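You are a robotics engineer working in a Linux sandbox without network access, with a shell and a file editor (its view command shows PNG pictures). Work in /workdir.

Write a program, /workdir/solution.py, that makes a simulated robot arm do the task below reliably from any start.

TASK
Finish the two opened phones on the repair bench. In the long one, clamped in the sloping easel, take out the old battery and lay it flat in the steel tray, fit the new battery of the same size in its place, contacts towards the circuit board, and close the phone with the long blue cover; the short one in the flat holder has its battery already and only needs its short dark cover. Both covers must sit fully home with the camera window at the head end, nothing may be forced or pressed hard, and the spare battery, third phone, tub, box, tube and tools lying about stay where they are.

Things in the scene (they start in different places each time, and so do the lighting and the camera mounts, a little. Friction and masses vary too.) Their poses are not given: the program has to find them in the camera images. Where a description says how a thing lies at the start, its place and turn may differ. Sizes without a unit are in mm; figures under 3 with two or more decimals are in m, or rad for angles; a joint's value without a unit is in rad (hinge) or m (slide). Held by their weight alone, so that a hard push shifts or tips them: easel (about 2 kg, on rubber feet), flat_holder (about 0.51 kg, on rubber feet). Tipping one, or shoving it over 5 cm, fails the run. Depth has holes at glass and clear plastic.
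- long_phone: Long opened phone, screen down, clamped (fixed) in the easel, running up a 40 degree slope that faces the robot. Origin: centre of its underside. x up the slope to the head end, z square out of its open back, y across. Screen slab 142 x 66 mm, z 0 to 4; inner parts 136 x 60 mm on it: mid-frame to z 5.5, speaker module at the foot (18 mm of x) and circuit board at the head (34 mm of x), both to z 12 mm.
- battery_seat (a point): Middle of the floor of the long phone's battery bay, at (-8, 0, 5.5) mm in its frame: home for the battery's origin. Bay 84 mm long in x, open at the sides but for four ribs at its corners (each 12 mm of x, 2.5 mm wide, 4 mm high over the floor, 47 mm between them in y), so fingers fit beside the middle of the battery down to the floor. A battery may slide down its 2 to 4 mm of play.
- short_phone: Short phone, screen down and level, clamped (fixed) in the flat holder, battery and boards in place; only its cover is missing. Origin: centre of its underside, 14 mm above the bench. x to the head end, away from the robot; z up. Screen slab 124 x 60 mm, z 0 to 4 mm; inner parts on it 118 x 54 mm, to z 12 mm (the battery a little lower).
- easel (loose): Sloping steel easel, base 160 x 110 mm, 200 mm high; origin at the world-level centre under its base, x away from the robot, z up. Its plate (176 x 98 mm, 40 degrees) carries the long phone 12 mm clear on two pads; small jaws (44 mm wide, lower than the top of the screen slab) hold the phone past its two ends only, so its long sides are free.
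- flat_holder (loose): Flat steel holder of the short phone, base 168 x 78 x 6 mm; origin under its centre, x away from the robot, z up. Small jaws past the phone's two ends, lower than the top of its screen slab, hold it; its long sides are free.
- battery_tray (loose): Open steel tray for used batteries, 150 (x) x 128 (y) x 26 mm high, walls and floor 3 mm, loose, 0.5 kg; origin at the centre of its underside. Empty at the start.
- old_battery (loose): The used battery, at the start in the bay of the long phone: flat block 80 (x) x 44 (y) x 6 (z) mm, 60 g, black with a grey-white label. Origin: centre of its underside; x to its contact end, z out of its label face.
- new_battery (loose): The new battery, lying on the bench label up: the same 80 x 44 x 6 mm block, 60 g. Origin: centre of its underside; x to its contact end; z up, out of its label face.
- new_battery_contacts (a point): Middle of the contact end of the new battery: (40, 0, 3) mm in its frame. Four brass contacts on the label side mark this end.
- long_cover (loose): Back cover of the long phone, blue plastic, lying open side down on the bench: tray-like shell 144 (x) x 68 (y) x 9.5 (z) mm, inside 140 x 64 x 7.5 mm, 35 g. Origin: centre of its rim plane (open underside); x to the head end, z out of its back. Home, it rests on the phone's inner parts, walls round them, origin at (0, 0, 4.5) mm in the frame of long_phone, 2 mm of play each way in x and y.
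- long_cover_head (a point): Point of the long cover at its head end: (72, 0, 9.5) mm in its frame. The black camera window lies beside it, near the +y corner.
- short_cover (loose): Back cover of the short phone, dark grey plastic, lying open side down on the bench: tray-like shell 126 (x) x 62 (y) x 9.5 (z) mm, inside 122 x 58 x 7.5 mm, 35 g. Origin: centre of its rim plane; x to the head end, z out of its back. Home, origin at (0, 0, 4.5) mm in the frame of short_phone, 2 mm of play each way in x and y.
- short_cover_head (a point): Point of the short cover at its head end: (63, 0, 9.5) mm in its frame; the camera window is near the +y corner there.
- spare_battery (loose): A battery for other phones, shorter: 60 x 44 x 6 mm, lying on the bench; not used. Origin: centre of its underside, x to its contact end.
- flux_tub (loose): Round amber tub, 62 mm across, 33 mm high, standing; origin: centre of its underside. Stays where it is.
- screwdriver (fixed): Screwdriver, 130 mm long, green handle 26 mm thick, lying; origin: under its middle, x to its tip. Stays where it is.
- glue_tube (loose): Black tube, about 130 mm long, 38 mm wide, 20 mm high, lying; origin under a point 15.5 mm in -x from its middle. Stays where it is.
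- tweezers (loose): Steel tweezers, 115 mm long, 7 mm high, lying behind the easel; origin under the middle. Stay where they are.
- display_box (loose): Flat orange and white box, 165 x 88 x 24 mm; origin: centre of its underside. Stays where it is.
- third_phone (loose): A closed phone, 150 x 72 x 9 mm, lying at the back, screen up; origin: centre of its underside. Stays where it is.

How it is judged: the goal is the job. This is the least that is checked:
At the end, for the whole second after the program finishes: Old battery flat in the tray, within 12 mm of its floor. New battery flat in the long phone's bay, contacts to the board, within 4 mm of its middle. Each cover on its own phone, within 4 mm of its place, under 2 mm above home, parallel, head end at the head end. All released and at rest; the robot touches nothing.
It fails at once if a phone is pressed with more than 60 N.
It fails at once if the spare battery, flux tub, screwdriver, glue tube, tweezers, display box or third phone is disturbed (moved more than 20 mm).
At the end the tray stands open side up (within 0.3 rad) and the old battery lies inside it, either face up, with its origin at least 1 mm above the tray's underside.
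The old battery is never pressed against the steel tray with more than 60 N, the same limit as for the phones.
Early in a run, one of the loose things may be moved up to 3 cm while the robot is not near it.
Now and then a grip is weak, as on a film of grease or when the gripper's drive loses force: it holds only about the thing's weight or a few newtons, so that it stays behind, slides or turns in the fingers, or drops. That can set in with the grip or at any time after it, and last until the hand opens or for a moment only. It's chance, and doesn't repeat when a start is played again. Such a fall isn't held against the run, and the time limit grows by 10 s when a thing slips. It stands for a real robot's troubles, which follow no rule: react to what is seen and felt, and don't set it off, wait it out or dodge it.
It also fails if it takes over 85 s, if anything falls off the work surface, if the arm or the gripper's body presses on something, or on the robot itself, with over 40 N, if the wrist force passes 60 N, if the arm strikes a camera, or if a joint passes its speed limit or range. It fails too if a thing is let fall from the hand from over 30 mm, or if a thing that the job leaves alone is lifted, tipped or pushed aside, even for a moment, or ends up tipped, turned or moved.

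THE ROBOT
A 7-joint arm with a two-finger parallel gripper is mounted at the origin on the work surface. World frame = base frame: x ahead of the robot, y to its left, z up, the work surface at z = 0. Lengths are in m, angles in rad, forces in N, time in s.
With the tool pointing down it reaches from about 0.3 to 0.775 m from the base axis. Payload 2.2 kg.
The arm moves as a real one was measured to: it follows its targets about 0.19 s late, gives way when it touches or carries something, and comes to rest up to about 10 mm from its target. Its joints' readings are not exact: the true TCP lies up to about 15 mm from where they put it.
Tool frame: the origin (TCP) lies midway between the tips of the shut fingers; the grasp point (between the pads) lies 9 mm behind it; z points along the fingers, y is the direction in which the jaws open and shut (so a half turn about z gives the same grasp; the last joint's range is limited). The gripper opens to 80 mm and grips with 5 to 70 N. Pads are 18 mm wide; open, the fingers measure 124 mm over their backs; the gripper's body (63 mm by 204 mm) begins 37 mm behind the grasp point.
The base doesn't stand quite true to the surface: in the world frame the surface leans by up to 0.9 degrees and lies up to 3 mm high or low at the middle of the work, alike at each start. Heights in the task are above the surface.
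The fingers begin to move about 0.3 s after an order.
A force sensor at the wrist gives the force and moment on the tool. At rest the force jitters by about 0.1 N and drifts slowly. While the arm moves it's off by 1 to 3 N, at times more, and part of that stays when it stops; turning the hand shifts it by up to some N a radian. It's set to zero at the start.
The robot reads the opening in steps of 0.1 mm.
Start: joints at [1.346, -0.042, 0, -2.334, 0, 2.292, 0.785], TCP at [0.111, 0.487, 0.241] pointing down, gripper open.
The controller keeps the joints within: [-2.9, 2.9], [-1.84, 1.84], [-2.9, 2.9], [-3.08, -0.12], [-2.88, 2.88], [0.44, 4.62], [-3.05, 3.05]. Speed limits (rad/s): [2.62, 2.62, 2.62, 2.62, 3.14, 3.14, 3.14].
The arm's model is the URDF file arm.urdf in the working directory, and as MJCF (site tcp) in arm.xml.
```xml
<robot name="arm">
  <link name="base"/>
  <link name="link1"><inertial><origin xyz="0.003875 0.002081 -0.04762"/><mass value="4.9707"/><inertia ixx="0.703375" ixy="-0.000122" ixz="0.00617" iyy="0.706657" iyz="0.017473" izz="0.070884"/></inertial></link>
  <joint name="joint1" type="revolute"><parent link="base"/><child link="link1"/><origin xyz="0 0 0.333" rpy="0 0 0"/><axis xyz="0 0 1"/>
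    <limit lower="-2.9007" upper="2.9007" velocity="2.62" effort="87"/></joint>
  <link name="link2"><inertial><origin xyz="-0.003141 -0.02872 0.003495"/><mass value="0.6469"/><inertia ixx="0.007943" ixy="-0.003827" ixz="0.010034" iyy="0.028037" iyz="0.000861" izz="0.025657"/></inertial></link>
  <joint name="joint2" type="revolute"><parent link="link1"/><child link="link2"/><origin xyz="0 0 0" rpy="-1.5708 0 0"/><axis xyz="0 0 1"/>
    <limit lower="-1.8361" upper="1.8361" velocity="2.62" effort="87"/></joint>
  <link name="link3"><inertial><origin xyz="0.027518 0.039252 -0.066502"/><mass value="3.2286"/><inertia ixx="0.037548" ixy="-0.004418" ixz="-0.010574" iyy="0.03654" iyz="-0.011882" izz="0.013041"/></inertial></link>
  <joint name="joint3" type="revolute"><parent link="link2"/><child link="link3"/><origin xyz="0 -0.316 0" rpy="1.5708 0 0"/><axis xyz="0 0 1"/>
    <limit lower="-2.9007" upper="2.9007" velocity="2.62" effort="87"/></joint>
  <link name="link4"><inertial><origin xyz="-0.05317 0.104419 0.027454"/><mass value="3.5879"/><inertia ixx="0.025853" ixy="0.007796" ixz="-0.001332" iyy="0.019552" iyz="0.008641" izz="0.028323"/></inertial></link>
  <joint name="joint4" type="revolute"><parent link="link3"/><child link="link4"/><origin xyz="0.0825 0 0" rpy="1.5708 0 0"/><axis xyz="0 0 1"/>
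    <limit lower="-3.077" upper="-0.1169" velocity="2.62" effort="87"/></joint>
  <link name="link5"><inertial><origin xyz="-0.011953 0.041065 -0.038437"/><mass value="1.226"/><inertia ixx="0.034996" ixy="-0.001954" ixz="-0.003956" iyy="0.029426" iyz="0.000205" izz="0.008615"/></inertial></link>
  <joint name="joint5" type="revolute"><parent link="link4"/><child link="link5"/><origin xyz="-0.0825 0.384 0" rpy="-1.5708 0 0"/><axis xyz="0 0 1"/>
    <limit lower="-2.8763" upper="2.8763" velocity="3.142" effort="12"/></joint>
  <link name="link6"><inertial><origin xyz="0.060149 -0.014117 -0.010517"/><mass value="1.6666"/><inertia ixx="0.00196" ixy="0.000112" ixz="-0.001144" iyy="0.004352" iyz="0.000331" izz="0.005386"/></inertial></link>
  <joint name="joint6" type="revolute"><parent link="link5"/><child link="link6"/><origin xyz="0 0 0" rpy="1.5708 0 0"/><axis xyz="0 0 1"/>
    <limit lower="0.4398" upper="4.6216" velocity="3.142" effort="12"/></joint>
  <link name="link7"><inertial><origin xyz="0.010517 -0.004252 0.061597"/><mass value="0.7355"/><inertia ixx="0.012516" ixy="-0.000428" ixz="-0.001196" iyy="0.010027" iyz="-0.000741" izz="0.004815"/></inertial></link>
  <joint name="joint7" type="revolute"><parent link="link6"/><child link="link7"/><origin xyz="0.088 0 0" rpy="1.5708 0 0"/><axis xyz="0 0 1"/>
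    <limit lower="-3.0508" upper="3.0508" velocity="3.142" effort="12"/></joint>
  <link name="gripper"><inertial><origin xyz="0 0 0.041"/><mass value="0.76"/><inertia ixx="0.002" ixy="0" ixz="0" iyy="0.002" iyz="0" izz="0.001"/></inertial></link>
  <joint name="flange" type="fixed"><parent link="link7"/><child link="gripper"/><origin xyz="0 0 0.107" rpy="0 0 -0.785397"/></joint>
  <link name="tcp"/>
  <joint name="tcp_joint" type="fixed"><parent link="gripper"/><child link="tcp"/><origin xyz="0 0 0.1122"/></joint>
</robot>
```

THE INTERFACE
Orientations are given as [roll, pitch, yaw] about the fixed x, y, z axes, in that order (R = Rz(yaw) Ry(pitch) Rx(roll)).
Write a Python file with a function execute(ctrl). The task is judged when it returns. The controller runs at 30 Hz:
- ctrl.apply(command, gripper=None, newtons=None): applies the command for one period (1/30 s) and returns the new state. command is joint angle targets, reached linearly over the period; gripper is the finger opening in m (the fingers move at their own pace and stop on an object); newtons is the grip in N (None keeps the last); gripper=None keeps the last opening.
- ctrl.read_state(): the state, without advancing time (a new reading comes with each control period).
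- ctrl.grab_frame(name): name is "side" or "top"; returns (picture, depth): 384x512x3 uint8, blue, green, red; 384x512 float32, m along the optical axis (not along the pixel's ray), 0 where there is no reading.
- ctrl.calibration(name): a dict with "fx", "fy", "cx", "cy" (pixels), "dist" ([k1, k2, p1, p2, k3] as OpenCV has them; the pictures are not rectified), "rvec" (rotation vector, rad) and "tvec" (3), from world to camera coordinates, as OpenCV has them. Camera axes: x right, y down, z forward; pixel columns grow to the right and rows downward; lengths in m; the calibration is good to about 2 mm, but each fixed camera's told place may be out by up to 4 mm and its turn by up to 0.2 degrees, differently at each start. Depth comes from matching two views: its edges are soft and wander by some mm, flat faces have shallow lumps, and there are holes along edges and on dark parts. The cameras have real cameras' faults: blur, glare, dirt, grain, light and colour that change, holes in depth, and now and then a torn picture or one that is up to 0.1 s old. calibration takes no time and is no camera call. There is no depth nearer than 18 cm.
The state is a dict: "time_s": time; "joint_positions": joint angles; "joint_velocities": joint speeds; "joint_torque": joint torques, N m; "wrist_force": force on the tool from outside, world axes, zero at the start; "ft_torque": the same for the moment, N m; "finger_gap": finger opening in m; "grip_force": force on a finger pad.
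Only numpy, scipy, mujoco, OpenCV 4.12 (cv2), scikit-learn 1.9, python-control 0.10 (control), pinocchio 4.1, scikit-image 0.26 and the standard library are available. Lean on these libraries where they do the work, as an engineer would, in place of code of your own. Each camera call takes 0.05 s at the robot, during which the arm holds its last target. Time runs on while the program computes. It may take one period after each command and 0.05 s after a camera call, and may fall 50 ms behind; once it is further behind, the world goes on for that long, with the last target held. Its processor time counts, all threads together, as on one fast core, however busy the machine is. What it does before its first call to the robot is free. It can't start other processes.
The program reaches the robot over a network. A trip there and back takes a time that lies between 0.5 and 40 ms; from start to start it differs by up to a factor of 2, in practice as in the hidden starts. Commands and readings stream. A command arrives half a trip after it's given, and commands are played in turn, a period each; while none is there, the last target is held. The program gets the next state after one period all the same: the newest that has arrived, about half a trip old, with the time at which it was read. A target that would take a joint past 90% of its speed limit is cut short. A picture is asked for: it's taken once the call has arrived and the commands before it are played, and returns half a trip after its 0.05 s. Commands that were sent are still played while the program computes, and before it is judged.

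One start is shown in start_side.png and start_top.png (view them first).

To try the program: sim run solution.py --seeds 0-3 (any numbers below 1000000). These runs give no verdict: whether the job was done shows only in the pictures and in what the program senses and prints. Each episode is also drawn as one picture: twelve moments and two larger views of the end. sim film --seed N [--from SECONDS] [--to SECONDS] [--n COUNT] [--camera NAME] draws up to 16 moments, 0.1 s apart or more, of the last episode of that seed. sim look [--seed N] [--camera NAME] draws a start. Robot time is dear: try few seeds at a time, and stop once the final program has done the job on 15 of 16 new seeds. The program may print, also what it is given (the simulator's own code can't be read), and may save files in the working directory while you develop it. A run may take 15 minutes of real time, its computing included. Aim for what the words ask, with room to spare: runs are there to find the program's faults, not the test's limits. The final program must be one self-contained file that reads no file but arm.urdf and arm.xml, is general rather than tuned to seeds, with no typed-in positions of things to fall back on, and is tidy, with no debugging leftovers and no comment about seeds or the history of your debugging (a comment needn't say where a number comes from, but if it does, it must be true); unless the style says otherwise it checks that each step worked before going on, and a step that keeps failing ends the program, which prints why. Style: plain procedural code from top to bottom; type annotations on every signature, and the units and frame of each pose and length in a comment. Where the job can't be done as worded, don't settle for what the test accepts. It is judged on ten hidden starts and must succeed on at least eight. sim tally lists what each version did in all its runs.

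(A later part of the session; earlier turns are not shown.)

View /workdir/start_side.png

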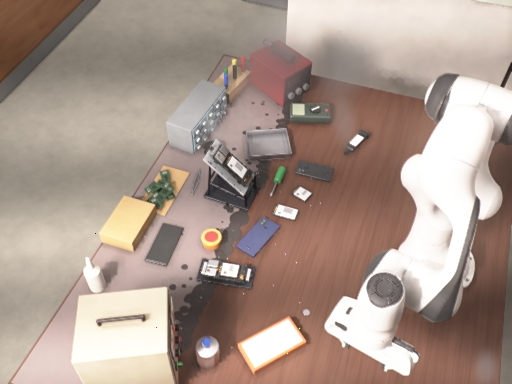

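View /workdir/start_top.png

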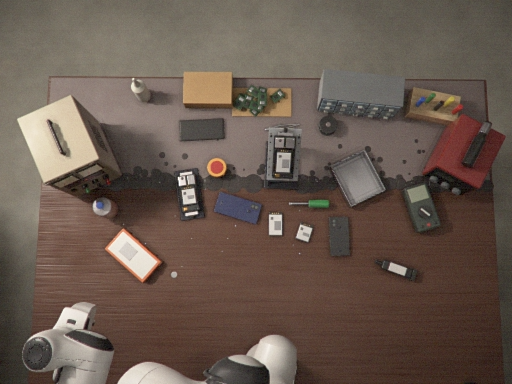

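```bash
cd /workdir; mkdir -p src; cat > src/a_head.py <<'E'
"""Finish two opened phones: swap the long one's battery, then close both.

Units are m, rad, N and s unless a comment says mm. A pose is a 4x4 matrix. Poses are in the
bench frame unless a comment says otherwise: the world frame as the top camera sees it, levelled
so that the work surface is z = 0. A twist is [x, y, z, turn about x, y, z].

The cameras find the parts and show where the hand really is; the last millimetres are found by
touch: a part is lowered one corner first, slid until that corner meets both walls, and levelled.
"""
from dataclasses import dataclass, field
from typing import Any

import cv2
import mujoco
import numpy as np
from scipy.spatial.transform import Rotation

Array = np.ndarray
MM = 1e-3
cv2.setNumThreads(1)


class Failure(Exception):
    """A step that cannot be done; it ends the program."""


class Setback(Exception):
    """A try that went wrong and may be made again."""


# ---------------------------------------------------------------------------------------- geometry

def shift(x: float = 0.0, y: float = 0.0, z: float = 0.0) -> Array:
    """Pose of a pure translation (m)."""
    pose = np.eye(4)
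    pose[:3, 3] = x, y, z
    return pose


def turn(x: float = 0.0, y: float = 0.0, z: float = 0.0) -> Array:
    """Pose of a pure rotation, given as a rotation vector (rad)."""
    pose = np.eye(4)
    pose[:3, :3] = cv2.Rodrigues(np.array([x, y, z], float))[0]
    return pose


def from_twist(twist: Array) -> Array:
    """Pose that shifts by twist[:3] (m) and turns by twist[3:] (rad)."""
    return shift(*twist[:3]) @ turn(*twist[3:])


def inverse(pose: Array) -> Array:
    """Inverse of a pose."""
    return np.linalg.inv(pose)


def twist_between(start: Array, end: Array) -> Array:
    """Twist (m, rad) from pose start to pose end, in the frame of start."""
    step = inverse(start) @ end
    return np.r_[step[:3, 3], Rotation.from_matrix(step[:3, :3]).as_rotvec()]


def transform(pose: Array, points: Array) -> Array:
    """Points (m) given in the frame of pose, expressed in the frame that pose is given in."""
    return points @ pose[:3, :3].T + pose[:3, 3]


def yaw_of(pose: Array) -> float:
    """Heading (rad) of a pose's x axis about z."""
    return float(np.arctan2(pose[1, 0], pose[0, 0]))


def box_points(x: tuple, y: tuple, z: tuple, step: float) -> Array:
    """Grid of points (m) that fills a box; its ranges and the step are in mm."""
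    axes = [np.linspace(low, high, int(np.ceil(abs(high - low) / step)) + 1) for low, high in (x, y, z)]
    return np.stack(np.meshgrid(*axes), -1).reshape(-1, 3) * MM


E
cat > src/b_shapes.py <<'E'
# ------------------------------------------------------------------------------- the things' shapes

def edge(start: tuple, end: tuple, bright: int, wall: float = 0.0) -> Array:
    """Sample an edge from start to end (mm, the thing's frame), with the thing on its left.

    bright is +1 or -1 if the left side is the brighter or the darker one, 0 if unknown; wall is the
    height (mm) of a wall of the same colour below the edge. Rows: point (m), direction, bright, wall (m).
    """
    run = np.subtract(end, start)
    length = np.linalg.norm(run)
    along = np.linspace(2.5, length - 2.5, max(2, int(length / 3.5)))
    points = (start + np.outer(along, run / length)) * MM
    return np.c_[points, np.tile([*run / length, bright, wall * MM], (len(along), 1))]


def outline(x0: float, x1: float, y0: float, y1: float, z: float, bright: int, wall: float = 0.0) -> Array:
    """The four edges of a rectangle at height z (mm, the thing's frame)."""
    corners = [(x0, y0, z), (x1, y0, z), (x1, y1, z), (x0, y1, z)]
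    return np.vstack([edge(corners[i - 1], corners[i], bright, wall) for i in range(4)])


def moved_edges(pose: Array, edges: Array) -> Array:
    """Edge samples given in the frame of pose, expressed in the frame that pose is given in."""
    return np.c_[transform(pose, edges[:, :3]), edges[:, 3:6] @ pose[:3, :3].T, edges[:, 6:]]


@dataclass(frozen=True, eq=False)
class Shape:
    """How a thing looks. Its frame has the origin on the bench below its middle, z up."""
    name: str
    size: tuple      # length, width and height of the face seen from above (mm)
    patches: list    # seen from above, painted in turn: x0, x1, y0, y1 (mm), lightness, blueness, height
    weights: tuple   # how much lightness, blueness and height count in finding it
    yaws: Array      # headings to try (rad)
    edges: Array     # edge samples for the fine fit; may be empty


SLOPE = np.radians(40)
LONG_PHONE = shift(z=0.1312) @ turn(y=-SLOPE)   # long phone in the easel's frame
SHORT_PHONE = shift(z=0.014)                    # short phone in the holder's frame
BATTERY_SEAT = LONG_PHONE @ shift(-0.008, 0, 0.0055)   # the battery's home, easel frame
COVER_SEAT = shift(z=0.0045)                    # a cover's home, in its phone's frame

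ALL_ROUND = np.radians(np.arange(0, 360, 10))
HALF_ROUND = np.radians(np.arange(0, 180, 7.5))
FACING = np.radians(np.arange(-25, 26, 5))
NO_EDGES = np.zeros((0, 8))

EASEL = Shape(
    "easel", (170, 110, 140),
    [(x, x + 10, -49, 49, 0, 0, 131 + 0.84 * (x + 5)) for x in range(-65, 70, 10)], (0, 0, 1), FACING,
    moved_edges(LONG_PHONE, np.vstack([
        outline(35, 67, 2.5, 29, 12, 1), outline(35, 67, -29, -2.5, 12, 1), outline(-88, 88, -49, 49, -12, 0),
        edge((-68, -33, 4), (68, -33, 4), -1, 4), edge((68, 33, 4), (-68, 33, 4), -1, 4)])))
HOLDER = Shape(
    "flat holder", (168, 78, 26),
    [(-84, 84, -39, 39, 0, 0, 6), (-60, 60, -28, 28, 0, 0, 26), (-36, 12, -20, 20, 1, 0, 26),
     (26, 58, 3, 26, 0.8, 0, 26), (26, 58, -26, -3, 0.7, 0, 26),
     (60, 69, -20, 20, 0.7, 0, 17), (-73, -64, -20, 20, 0.7, 0, 17)], (0.6, 0, 0.4), FACING,
    moved_edges(SHORT_PHONE, np.vstack([
        outline(26, 58, 2.5, 26, 12, 1), outline(26, 58, -26, -2.5, 12, 1), outline(-36, 12, -20, 20, 11.5, 1)])))
TRAY = Shape(
    "tray", (150, 128, 20),
    [(-79, 79, -68, 68, 0, 1, 1), (-68, 68, -57, 57, 1, 1, 0)], (0.25, 0.15, 0.6), HALF_ROUND,
    outline(-75, 75, -64, 64, 26, 0))
BATTERY = Shape(
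    "battery", (80, 44, 6),
    [(-40, 40, -22, 22, -0.15, 0, 0), (-38, 30, -20, 20, 1, 0, 0), (-21, 7, -16, 4, 0.7, 0, 0),
     (13, 21, 7, 15, 0.3, 0, 0), (31, 38, -11, 11, 0.2, 0, 0)], (1, 0, 0), ALL_ROUND,
    outline(-38, 30, -20, 20, 6, 1))
SPARE = Shape(
    "spare battery", (60, 44, 6),
    [(-30, 30, -22, 22, -0.15, 0, 0), (-28, 20, -20, 20, 1, 0, 0)], (1, 0, 0), ALL_ROUND, NO_EDGES)
SCREWDRIVER = Shape(
    "screwdriver", (130, 26, 15),
    [(-65, 0, -12, 12, 1, 1, 1), (0, 65, -3, 3, 1, 1, 0.2)], (0.3, 0.3, 0.4), ALL_ROUND, NO_EDGES)
LONG_COVER = Shape(
    "long cover", (144, 68, 9.5), [(-72, 72, -34, 34, 0, 1, 1)], (0, 0.75, 0.25), HALF_ROUND,
    outline(-72, 72, -34, 34, 9.5, 0, 9.5))
SHORT_COVER = Shape(
    "short cover", (126, 62, 9.5), [(-63, 63, -31, 31, -1, 1, 1)], (0.15, 0.55, 0.3), HALF_ROUND,
    outline(-63, 63, -31, 31, 9.5, 0, 9.5))


E
cat > src/c_vision.py <<'E'
# ------------------------------------------------------------------------------------------ cameras

CELL = 0.003                      # side of a cell of the bench maps (m)
MAP_ORIGIN = np.array([0.12, -0.66])   # bench x, y (m) of cell [0, 0]; rows run along x, columns along y
MAP_SHAPE = (260, 440)
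MAP_XY = MAP_ORIGIN + CELL * np.stack(np.mgrid[:MAP_SHAPE[0], :MAP_SHAPE[1]], -1)
REACH = (0.25, 0.80)              # things are looked for this far from the base axis (m)
WORK_MIDDLE = np.array([0.5, 0.0, 0.0])   # world frame (m)
PICTURE = (384, 512)              # rows, columns


@dataclass
class Camera:
    name: str
    matrix: Array        # intrinsics (pixels)
    distortion: Array
    rays: Array          # per pixel, the point at 1 m depth (camera frame)
    pose: Array          # the camera in the bench frame
    depth_scale: float = 1.0


@dataclass
class View:
    camera: Camera
    image: Array         # blue, green, red, 0 to 255
    depth: Array         # m, holes filled
    nearest: Array       # least depth close to each pixel (m)


def open_camera(ctrl: Any, name: str) -> Camera:
    """A camera as its calibration tells it, placed in the world frame."""
    told = ctrl.calibration(name)
    matrix = np.array([[told["fx"], 0, told["cx"]], [0, told["fy"], told["cy"]], [0, 0, 1]])
    distortion = np.asarray(told["dist"], float)
    pixels = np.stack(np.mgrid[:PICTURE[0], :PICTURE[1]][::-1], -1).reshape(-1, 1, 2).astype(np.float32)
    rays = np.dstack([cv2.undistortPoints(pixels, matrix, distortion).reshape(*PICTURE, 2), np.ones(PICTURE)])
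    return Camera(name, matrix, distortion, rays, inverse(shift(*told["tvec"]) @ turn(*told["rvec"])))


def project(camera: Camera, points: Array) -> tuple[Array, Array]:
    """Pixels and depths (m) of bench points (m), under radial distortion."""
    local = transform(inverse(camera.pose), points)
    flat = local[..., :2] / local[..., 2:]
    radius2 = flat[..., :1] ** 2 + flat[..., 1:] ** 2
    flat = flat * (1 + radius2 * (camera.distortion[0] + radius2 * camera.distortion[1]))
    return flat * camera.matrix.diagonal()[:2] + camera.matrix[:2, 2], local[..., 2]


def sample(image: Array, pixels: Array) -> Array:
    """Values of an image at a two-dimensional array of pixels."""
    return cv2.remap(image, pixels.astype(np.float32), None, cv2.INTER_LINEAR, borderMode=cv2.BORDER_REPLICATE)


def take_view(ctrl: Any, camera: Camera, count: int) -> View:
    """Average several frames of a still scene, leaving out any that differs from the rest."""
    frames = [ctrl.grab_frame(camera.name) for _ in range(count)]
    small = np.array([cv2.resize(picture, (64, 48), interpolation=cv2.INTER_AREA) for picture, _ in frames], float)
    small /= small.mean((1, 2), keepdims=True)
    oddness = np.abs(small - np.median(small, 0)).mean((1, 2, 3))
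    frames = [frame for frame, odd in zip(frames, oddness) if odd <= 2 * np.median(oddness) + 0.004]
    image = sum(picture.astype(np.float32) for picture, _ in frames) / len(frames)
    total = sum(depth for _, depth in frames)
    readings = sum((depth > 0).astype(np.float32) for _, depth in frames)
    close, wide = (cv2.blur(total, (n, n)) / np.maximum(cv2.blur(readings, (n, n)), 1e-6) for n in (3, 9))
    depth = np.where(readings > 0, close, np.where(wide > 0.1, wide, 3.0)).astype(np.float32)
    return View(camera, image, depth, cv2.erode(depth, np.ones((5, 5))))


def in_sight(view: View, pixels: Array, depths: Array) -> Array:
    """Which points, at these pixels and depths (m), nothing hides in the view."""
    inside = (pixels > 2).all(-1) & (pixels < np.array(PICTURE[::-1]) - 3).all(-1)
    return inside & (sample(view.nearest, pixels) * view.camera.depth_scale > depths - 0.035)


def cloud(view: View, stride: int = 1) -> Array:
    """Bench points (m) of every stride-th pixel."""
    camera = view.camera
    local = camera.rays[::stride, ::stride] * view.depth[::stride, ::stride, None] * camera.depth_scale
    return transform(camera.pose, local.reshape(-1, 3))


def level_cameras(views: list[View]) -> Array:
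    """Move the cameras from the world to the bench frame; return the world's pose in the bench frame.

    The top camera's depth gives the lean of the surface. Its height is known better than the depth
    tells it, so that sets each camera's depth scale.
    """
    planes = []
    for view in views:
        points = cloud(view, 4) - WORK_MIDDLE
        points = points[(np.abs(points) < [0.27, 0.5, 0.04]).all(1)]
        design = np.c_[points[:, :2], np.ones(len(points))]
        flat = np.ones(len(points), bool)
        for band in (0.012, 0.008, 0.005, 0.004, 0.004, 0.004):
            plane = np.linalg.lstsq(design[flat], points[flat, 2], rcond=None)[0]
            flat = np.abs(points[:, 2] - design @ plane) < band
        planes.append(plane)
        view.camera.depth_scale = 1 / (1 - plane[2] / view.camera.pose[2, 3])
    world = shift(*WORK_MIDDLE) @ turn(x=-planes[0][1], y=planes[0][0]) @ shift(*-WORK_MIDDLE)
    for view in views:
        view.camera.pose = world @ view.camera.pose
    return world


def height_map(top: View) -> Array:
    """Height (m) of the highest point the top camera sees over each map cell; NaN where it sees none."""
    points = cloud(top)
    cells = np.rint((points[:, :2] - MAP_ORIGIN) / CELL).astype(int)
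    inside = ((cells >= 0) & (cells < MAP_SHAPE)).all(1)
    heights = np.full(MAP_SHAPE, -1.0, np.float32)
    np.maximum.at(heights, tuple(cells[inside].T), points[inside, 2].astype(np.float32))
    heights = np.where(heights > -1, heights, cv2.dilate(heights, np.ones((3, 3))))
    return np.where(heights > -1, heights, np.nan)


# ------------------------------------------------------------------------------------ finding things

def bench_picture(views: list[View], xy: Array, z: float) -> Array:
    """Lightness and blueness over a grid of bench points xy at height z (m), from the cameras that see them."""
    points = np.dstack([xy, np.full(xy.shape[:2], z)])
    total, weight = 0.0, 0.0
    for view, trust in zip(views, (1.0, 0.6)):
        pixels, depths = project(view.camera, points)
        colour = sample(view.image, pixels) + 8
        colour /= np.median(view.image[120:300:4, 130:400:4], (0, 1)) + 8
        seen = trust * cv2.blur(in_sight(view, pixels, depths).astype(np.float32), (5, 5))[..., None] + 1e-3
        total = total + seen * np.dstack([np.sqrt(colour.mean(2)), np.log(colour[..., 0] / colour[..., 2])])
        weight = weight + seen
    return total / weight


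def template(shape: Shape) -> Array:
    """The thing and a margin of bench as map cells: lightness, blueness, height."""
    half = [int((size / 2 + 10) * MM / CELL) for size in shape.size[:2]]
    x, y = np.mgrid[-half[0]:half[0] + 1, -half[1]:half[1] + 1] * CELL / MM
    cells = np.zeros((*x.shape, 3))
    for x0, x1, y0, y1, *values in shape.patches:
        share = [np.clip(np.minimum(u - low, high - u) / 4 + 0.5, 0, 1) for u, low, high in ((x, x0, x1), (y, y0, y1))]
        cells += (share[0] * share[1])[..., None] * (values - cells)
    return cells.astype(np.float32)


def match(views: list[View], heights: Array, shape: Shape, allowed: Array) -> tuple[Array, float]:
    """Pose among the allowed map cells at which the thing's template fits best, and its score (up to 1)."""
    cells = template(shape)
    pad = int(np.hypot(*cells.shape[:2]) / 2) + 2
    rows, columns = np.nonzero(allowed)
    window = np.s_[max(rows.min() - pad, 0):rows.max() + pad, max(columns.min() - pad, 0):columns.max() + pad]
    xy = MAP_XY[window]
    maps = np.dstack([bench_picture(views, xy, shape.size[2] * MM), np.nan_to_num(heights[window])]).astype(np.float32)
    middle = (np.array(xy.shape[:2]) - 1) / 2
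    best = (np.eye(4), -1.0)
    for yaw in shape.yaws:
        spin = turn(z=yaw)[:2, :2]
        size = np.ceil(np.abs(spin.T) @ xy.shape[:2]).astype(int)
        start = middle - spin @ (size - 1) / 2
        warp = np.c_[spin[::-1, ::-1], start[::-1]]
        turned = cv2.warpAffine(maps, warp, size[::-1], flags=cv2.INTER_LINEAR | cv2.WARP_INVERSE_MAP)
        score = sum(weight * cv2.matchTemplate(turned[..., i], cells[..., i], cv2.TM_CCOEFF_NORMED)
                    for i, weight in enumerate(shape.weights) if weight)
        start = start + spin @ (np.array(cells.shape[:2]) - 1) / 2
        warp[:, 2] = start[::-1]
        score *= cv2.warpAffine(allowed[window].astype(np.uint8), warp, score.shape[::-1],
                                flags=cv2.INTER_NEAREST | cv2.WARP_INVERSE_MAP)
        _, peak, _, place = cv2.minMaxLoc(score)
        if peak > best[1]:
            best = (shift(*xy[0, 0] + CELL * (start + spin @ place[::-1])) @ turn(z=yaw), peak)
    return best


PROFILE_STEP = 0.25   # pixels between the samples of a profile across an edge
COLOUR_AXES = np.array([[0.33, 0.33, 0.33], [1.0, 0.0, -1.0], [-0.5, 1.0, -0.5]], np.float32)


def edge_profiles(view: View, edges: Array, pose: Array, half: int) -> tuple[Array, Array]:
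    """Look across each visible edge sample of a thing at pose, 2 * half + 1 profile steps wide.

    Returns the edge strength along each profile, and how many profile steps the edge moves per unit
    of a twist (m, rad) in the thing's frame.
    """
    points, along = edges[:, :3].copy(), edges[:, 3:6]
    outward = np.cross(along, [0, 0, 1.0])
    eye = (inverse(pose) @ view.camera.pose)[:3, 3]
    points[:, 2] -= edges[:, 7] * (((eye - points) * outward).sum(1) > 0)
    nudged = points[:, None] + 1e-4 * np.r_[np.zeros((1, 3)), np.eye(3)]
    pixels, depths = project(view.camera, transform(pose, nudged))
    seen = in_sight(view, pixels[:, :1], depths[:, :1])[:, 0]
    if not seen.any():
        return np.zeros((0, 2 * half + 1)), np.zeros((0, 6))
    slope = (pixels[seen, 1:] - pixels[seen, :1]) / 1e-4
    tangent = np.einsum("ni,nij->nj", along[seen], slope)
    tangent /= np.linalg.norm(tangent, axis=1, keepdims=True)
    normal = np.c_[-tangent[:, 1], tangent[:, 0]]
    line = pixels[seen, :1] + normal[:, None] * (PROFILE_STEP * np.arange(-half - 3, half + 4))[:, None]
    colour = sum(sample(view.image, line + side * tangent[:, None]) for side in (-0.8, 0, 0.8)) / 3
    fall = (colour[:, :-6] - colour[:, 6:]) @ COLOUR_AXES.T
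    bright = edges[seen, 6:7]
    strength = np.where(bright == 0, np.linalg.norm(fall, axis=2), np.maximum(bright * fall[..., 0], 0))
    across = np.einsum("nij,nj->ni", slope, normal) / PROFILE_STEP
    return strength, np.c_[across, np.cross(points[seen], across)]


def all_profiles(views: list[View], edges: Array, pose: Array, half: int) -> tuple[Array, Array]:
    """Edge profiles of several views together, each view's strengths scaled to a typical peak of 1."""
    parts = [edge_profiles(view, edges, pose, half) for view in views]
    scaled = [strength / (np.median(strength.max(1)) + 3) if len(strength) else strength for strength, _ in parts]
    return np.vstack(scaled), np.vstack([motion for _, motion in parts])


def fit_edges(views: list[View], edges: Array, guess: Array, spread: Array) -> tuple[Array, Array, float]:
    """Fit a thing's edges to the pictures, starting from a pose that is off by about spread.

    spread is a twist (m, rad) in the thing's frame. Returns the pose, the 6x6 information that the
    pictures give on such a twist, and the share of the visible edge that was found in them.
    """
    half = 48
    strength, motion = all_profiles(views, edges, guess, half)
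    if len(strength) < 12:
        return guess, np.zeros((6, 6)), 0.0
    gain = strength / (strength + 0.7)
    random = np.random.default_rng(0)
    centres, width = np.zeros((1, 6)), spread
    for _ in range(4):
        tries = centres[random.integers(len(centres), size=700)] + width * random.standard_normal((700, 6))
        steps = np.clip(np.rint(tries @ motion.T).astype(int) + half, 0, 2 * half)
        score = gain[np.arange(len(gain)), steps].mean(1) - 0.003 * ((tries / spread) ** 2).sum(1)
        centres, width = tries[np.argsort(-score)[:12]], width * 0.45
    twist, half = centres[0], 7
    offsets = np.arange(-half, half + 1)
    for _ in range(4):
        strength, motion = all_profiles(views, edges, guess @ from_twist(twist), half)
        peak = strength.max(1, keepdims=True, initial=1e-6)
        crest = np.maximum(strength - 0.7 * peak, 0) + 1e-9
        miss = crest @ offsets / crest.sum(1)
        weight = np.minimum(peak[:, 0], 1) ** 2 / (1 + (miss / 1.8) ** 2) * (np.abs(miss) < half - 1.5)
        information = motion.T @ (weight[:, None] * motion) / 2.5 ** 2
        pull = motion.T @ (weight * miss) / 2.5 ** 2 - twist / spread ** 2
        twist = twist + np.linalg.solve(information + np.diag(spread ** -2.0), pull)
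    found = (np.abs(miss) < 2.5) & (peak[:, 0] > 0.3)
    return guess @ from_twist(twist), information, float(found.sum() / max(len(found), 12))


def align_side_camera(side: View, things: list[tuple[Shape, Array]]) -> None:
    """Correct the side camera's pose so that it sees these things where the top camera does."""
    middle = shift(*WORK_MIDDLE)
    edges = np.vstack([moved_edges(inverse(middle) @ pose, shape.edges) for shape, pose in things])
    seen, _, found = fit_edges([side], edges, middle, np.array([0.005, 0.005, 0.004, 0.003, 0.003, 0.004]))
    if found < 0.4:
        raise Failure("the two cameras do not agree on where the phones are")
    side.camera.pose = middle @ inverse(seen) @ side.camera.pose


E
cat > dev/off.py <<'E'
import sys,types,time; sys.path.insert(0,'/workdir/dev')
from common import recs,np,cv2,pickle,glob
np.set_printoptions(suppress=True,precision=3,linewidth=170)
S=types.ModuleType('S'); sys.modules['S']=S
exec(compile(''.join(open(f).read() for f in sorted(glob.glob('/workdir/src/*.py'))),'solution.py','exec'),S.__dict__)
class Fake:
    def __init__(s,d): s.d=d; s.i={'top':0,'side':0}
    def calibration(s,n): return s.d['cal'][n]
    def grab_frame(s,n): s.i[n]+=1; return s.d[n][(s.i[n]-1)%len(s.d[n])]
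def draw(view,items,c,r=45,k=4):
    u,v=S.project(view.camera,np.array(c))[0].astype(int); I=cv2.copyMakeBorder(view.image,r,r,r,r,0)[v:v+2*r,u:u+2*r]
    I=cv2.resize(((I.clip(0,255)/255)**.75*255).astype(np.uint8),None,fx=k,fy=k,interpolation=cv2.INTER_CUBIC)
    for E,T in items:
        for p in S.project(view.camera,S.transform(T,E[:,:3]))[0]: cv2.circle(I,tuple(np.rint((p-[u,v]+r+.5)*k-.5).astype(int)),1,(0,255,0),-1)
    return I
E
cat > dev/t1.py <<'E'
from off import *
import matplotlib; matplotlib.use('Agg'); import matplotlib.pyplot as plt
out=[]; pics=[]
for k,d in enumerate(recs()):
    c=Fake(d); t0=time.process_time(); V=[S.take_view(c,S.open_camera(c,n),4) for n in('top','side')]; S.level_cameras(V); H=S.height_map(V[0])
    r=np.linalg.norm(S.MAP_XY,axis=2); al=(r>.25)&(r<.8)&(abs(S.MAP_XY[...,1])<.5); P={}; msg=''
    sp=np.array([.004,.004,1e-5,1e-5,1e-5,.04])
    for sh in (S.EASEL,S.HOLDER,S.TRAY,S.LONG_COVER,S.SHORT_COVER,S.BATTERY,S.SPARE,S.SCREWDRIVER):
        vs=V[:1] if sh in(S.EASEL,S.HOLDER) else V
        T,sc=S.match(vs,H,sh,al); f=0; dd=np.zeros(6)
        if len(sh.edges): T2,I,f=S.fit_edges(vs,sh.edges,T,sp*(2 if sh is S.EASEL else 1)); dd=S.twist_between(T,T2); T=T2
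        L=S.transform(S.inverse(T),np.dstack([S.MAP_XY,r*0])); al=al&~((abs(L[...,0])<sh.size[0]/2e3+.01)&(abs(L[...,1])<sh.size[1]/2e3+.01))
        sc2=S.match(vs,H,sh,al)[1]
        P[sh.name]=(sh,T); msg+=f' {sh.name[:7]} {sc:.2f}/{sc2:.2f} f{f:.2f} {np.hypot(*dd[:2])*1e3:.0f}|'
        if sh is S.HOLDER: S.align_side_camera(V[1],list(P.values()))
    print(k,msg,round(time.process_time()-t0,2)); out.append(({n:p[1] for n,p in P.items()},))
    I=V[0].image.clip(0,255).astype(np.uint8); I=cv2.resize(I,None,fx=2,fy=2)
    for sh,T in P.values():
        a,b,h=np.array(sh.size)/[2e3,2e3,1e3]; pts=S.project(V[0].camera,S.transform(T,np.array([[0,0,h],[a,0,h],[a,b,h],[-a,b,h],[-a,-b,h],[a,-b,h],[a,0,h]])))[0]
        cv2.polylines(I,[np.rint(pts*2+.5).astype(np.int32)],False,(0,255,0),1)
    pics.append(cv2.resize(I[200:600,200:840],None,fx=.75,fy=.75,interpolation=cv2.INTER_AREA))
cv2.imwrite('/tmp/a.png',np.vstack([np.hstack(pics[i:i+4]) for i in range(0,24,4)]))
pickle.dump(out,open('/workdir/data/p2.pkl','wb'))
E
cd dev; OMP_NUM_THREADS=1 python t1.py
```

View /tmp/a.png

```text
0  easel 0.88/0.72 f0.68 8| flat ho 0.91/0.65 f0.99 1| tray 0.56/0.31 f0.70 5| long co 0.90/0.85 f0.90 2| short c 0.70/0.62 f0.87 4| battery 0.93/0.79 f0.87 2| spare b 0.94/0.81 f0.00 0| screwdr 0.83/0.65 f0.00 0| 3.11
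1  easel 0.89/0.68 f0.94 6| flat ho 0.91/0.58 f0.94 2| tray 0.61/0.30 f0.98 4| long co 0.89/0.85 f0.97 3| short c 0.70/0.62 f0.48 7| battery 0.94/0.81 f0.99 2| spare b 0.95/0.77 f0.00 0| screwdr 0.92/0.69 f0.00 0| 3.21
2  easel 0.87/0.71 f0.89 9| flat ho 0.86/0.65 f0.94 2| tray 0.61/0.29 f0.96 4| long co 0.90/0.80 f0.98 1| short c 0.67/0.63 f0.92 1| battery 0.95/0.81 f0.93 0| spare b 0.95/0.79 f0.00 0| screwdr 0.90/0.71 f0.00 0| 3.37
3  easel 0.87/0.66 f0.83 8| flat ho 0.89/0.58 f0.85 0| tray 0.62/0.26 f0.97 3| long co 0.90/0.86 f0.95 2| short c 0.76/0.68 f0.99 1| battery 0.94/0.80 f0.92 1| spare b 0.95/0.76 f0.00 0| screwdr 0.85/0.66 f0.00 0| 3.32
4  easel 0.87/0.70 f0.81 10| flat ho 0.85/0.60 f0.87 1| tray 0.57/0.28 f0.58 4| long co 0.89/0.86 f1.00 2| short c 0.69/0.68 f0.91 1| battery 0.93/0.81 f0.74 0| spare b 0.95/0.77 f0.00 0| screwdr 0.86/0.69 f0.00 0| 3.09
5  easel 0.89/0.72 f0.91 9| flat ho 0.91/0.56 f0.91 1| tray 0.60/0.30 f0.54 6| long co 0.86/0.82 f0.93 3| short c 0.81/0.59 f0.92 1| battery 0.95/0.80 f0.84 1| spare b 0.94/0.78 f0.00 0| screwdr 0.84/0.71 f0.00 0| 3.07
6  easel 0.88/0.65 f0.94 9| flat ho 0.89/0.68 f0.94 0| tray 0.64/0.27 f0.91 4| long co 0.86/0.82 f1.00 0| short c 0.75/0.70 f0.91 1| battery 0.95/0.78 f1.00 2| spare b 0.95/0.78 f0.00 0| screwdr 0.89/0.67 f0.00 0| 3.15
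7  easel 0.86/0.69 f0.93 10| flat ho 0.88/0.68 f0.91 1| tray 0.64/0.27 f0.69 5| long co 0.87/0.86 f0.77 3| short c 0.70/0.51 f0.97 1| battery 0.93/0.81 f0.90 1| spare b 0.96/0.76 f0.00 0| screwdr 0.86/0.67 f0.00 0| 3.26
8  easel 0.87/0.68 f0.81 7| flat ho 0.88/0.60 f0.96 1| tray 0.68/0.26 f0.94 2| long co 0.91/0.84 f0.96 2| short c 0.67/0.66 f0.98 1| battery 0.95/0.81 f1.00 2| spare b 0.96/0.77 f0.00 0| screwdr 0.90/0.73 f0.00 0| 3.05
9  easel 0.88/0.67 f0.84 6| flat ho 0.83/0.62 f0.72 2| tray 0.59/0.32 f0.94 4| long co 0.85/0.82 f0.91 2| short c 0.70/0.67 f0.38 3| battery 0.93/0.80 f0.78 1| spare b 0.94/0.76 f0.00 0| screwdr 0.88/0.72 f0.00 0| 2.91
10  easel 0.88/0.73 f0.85 9| flat ho 0.90/0.57 f0.96 1| tray 0.64/0.33 f0.79 5| long co 0.88/0.86 f1.00 2| short c 0.69/0.67 f0.93 2| battery 0.93/0.80 f1.00 2| spare b 0.95/0.77 f0.00 0| screwdr 0.71/0.69 f0.00 0| 3.13
11  easel 0.87/0.69 f0.87 9| flat ho 0.88/0.63 f0.82 2| tray 0.63/0.30 f0.55 5| long co 0.88/0.84 f0.92 1| short c 0.76/0.69 f0.75 4| battery 0.92/0.80 f0.72 1| spare b 0.95/0.80 f0.00 0| screwdr 0.90/0.69 f0.00 0| 2.81
12  easel 0.87/0.73 f0.80 10| flat ho 0.85/0.67 f0.93 0| tray 0.59/0.31 f0.73 4| long co 0.88/0.86 f0.68 1| short c 0.73/0.69 f0.74 3| battery 0.93/0.80 f0.76 1| spare b 0.94/0.80 f0.00 0| screwdr 0.87/0.67 f0.00 0| 3.08
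13  easel 0.86/0.71 f0.85 10| flat ho 0.88/0.61 f0.97 1| tray 0.66/0.26 f0.69 5| long co 0.90/0.89 f0.51 0| short c 0.66/0.57 f0.74 1| battery 0.96/0.79 f0.94 1| spare b 0.95/0.81 f0.00 0| screwdr 0.89/0.70 f0.00 0| 2.44
14  easel 0.88/0.70 f0.91 8| flat ho 0.85/0.60 f0.91 2| tray 0.64/0.29 f0.65 5| long co 0.86/0.85 f0.83 2| short c 0.73/0.71 f0.87 3| battery 0.90/0.80 f0.98 1| spare b 0.94/0.81 f0.00 0| screwdr 0.85/0.65 f0.00 0| 2.46
15  easel 0.88/0.72 f0.85 5| flat ho 0.85/0.61 f0.93 1| tray 0.62/0.30 f0.85 4| long co 0.90/0.86 f0.79 1| short c 0.63/0.61 f0.48 3| battery 0.91/0.76 f0.97 1| spare b 0.93/0.82 f0.00 0| screwdr 0.77/0.71 f0.00 0| 2.36
16  easel 0.87/0.68 f0.80 10| flat ho 0.81/0.62 f0.93 1| tray 0.57/0.29 f0.60 6| long co 0.87/0.86 f0.66 4| short c 0.69/0.55 f0.93 1| battery 0.92/0.79 f0.69 1| spare b 0.94/0.78 f0.00 0| screwdr 0.86/0.72 f0.00 0| 2.29
17  easel 0.87/0.70 f0.80 8| flat ho 0.91/0.60 f0.95 0| tray 0.56/0.32 f0.59 5| long co 0.87/0.84 f0.99 2| short c 0.71/0.63 f0.92 0| battery 0.91/0.79 f0.81 1| spare b 0.93/0.77 f0.00 0| screwdr 0.83/0.68 f0.00 0| 2.38
18  easel 0.86/0.69 f0.79 10| flat ho 0.86/0.61 f0.92 2| tray 0.68/0.32 f0.83 4| long co 0.89/0.87 f1.00 1| short c 0.77/0.73 f0.88 1| battery 0.94/0.81 f0.82 1| spare b 0.95/0.81 f0.00 0| screwdr 0.91/0.68 f0.00 0| 2.2
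19  easel 0.87/0.69 f0.95 11| flat ho 0.88/0.61 f0.91 1| tray 0.57/0.28 f0.61 5| long co 0.88/0.84 f0.99 1| short c 0.78/0.65 f0.93 0| battery 0.94/0.79 f1.00 1| spare b 0.94/0.84 f0.00 0| screwdr 0.85/0.66 f0.00 0| 2.09
20  easel 0.86/0.72 f0.77 6| flat ho 0.89/0.58 f0.87 2| tray 0.54/0.30 f0.90 4| long co 0.89/0.86 f1.00 2| short c 0.69/0.62 f0.97 1| battery 0.93/0.83 f0.84 1| spare b 0.94/0.76 f0.00 0| screwdr 0.92/0.67 f0.00 0| 2.15
21  easel 0.88/0.68 f0.90 8| flat ho 0.86/0.56 f0.92 1| tray 0.54/0.28 f0.57 4| long co 0.87/0.82 f0.75 3| short c 0.74/0.53 f0.82 0| battery 0.87/0.81 f0.99 2| spare b 0.95/0.75 f0.00 0| screwdr 0.81/0.71 f0.00 0| 2.23
22  easel 0.87/0.69 f0.92 6| flat ho 0.84/0.57 f0.98 1| tray 0.70/0.32 f0.92 5| long co 0.86/0.86 f0.90 3| short c 0.70/0.69 f0.75 2| battery 0.96/0.77 f1.00 1| spare b 0.95/0.80 f0.00 0| screwdr 0.88/0.71 f0.00 0| 2.22
23  easel 0.88/0.71 f0.88 6| flat ho 0.87/0.66 f0.95 1| tray 0.58/0.29 f0.55 3| long co 0.90/0.82 f0.70 1| short c 0.67/0.49 f0.98 1| battery 0.94/0.80 f0.96 2| spare b 0.94/0.78 f0.00 0| screwdr 0.90/0.65 f0.00 0| 2.47
```

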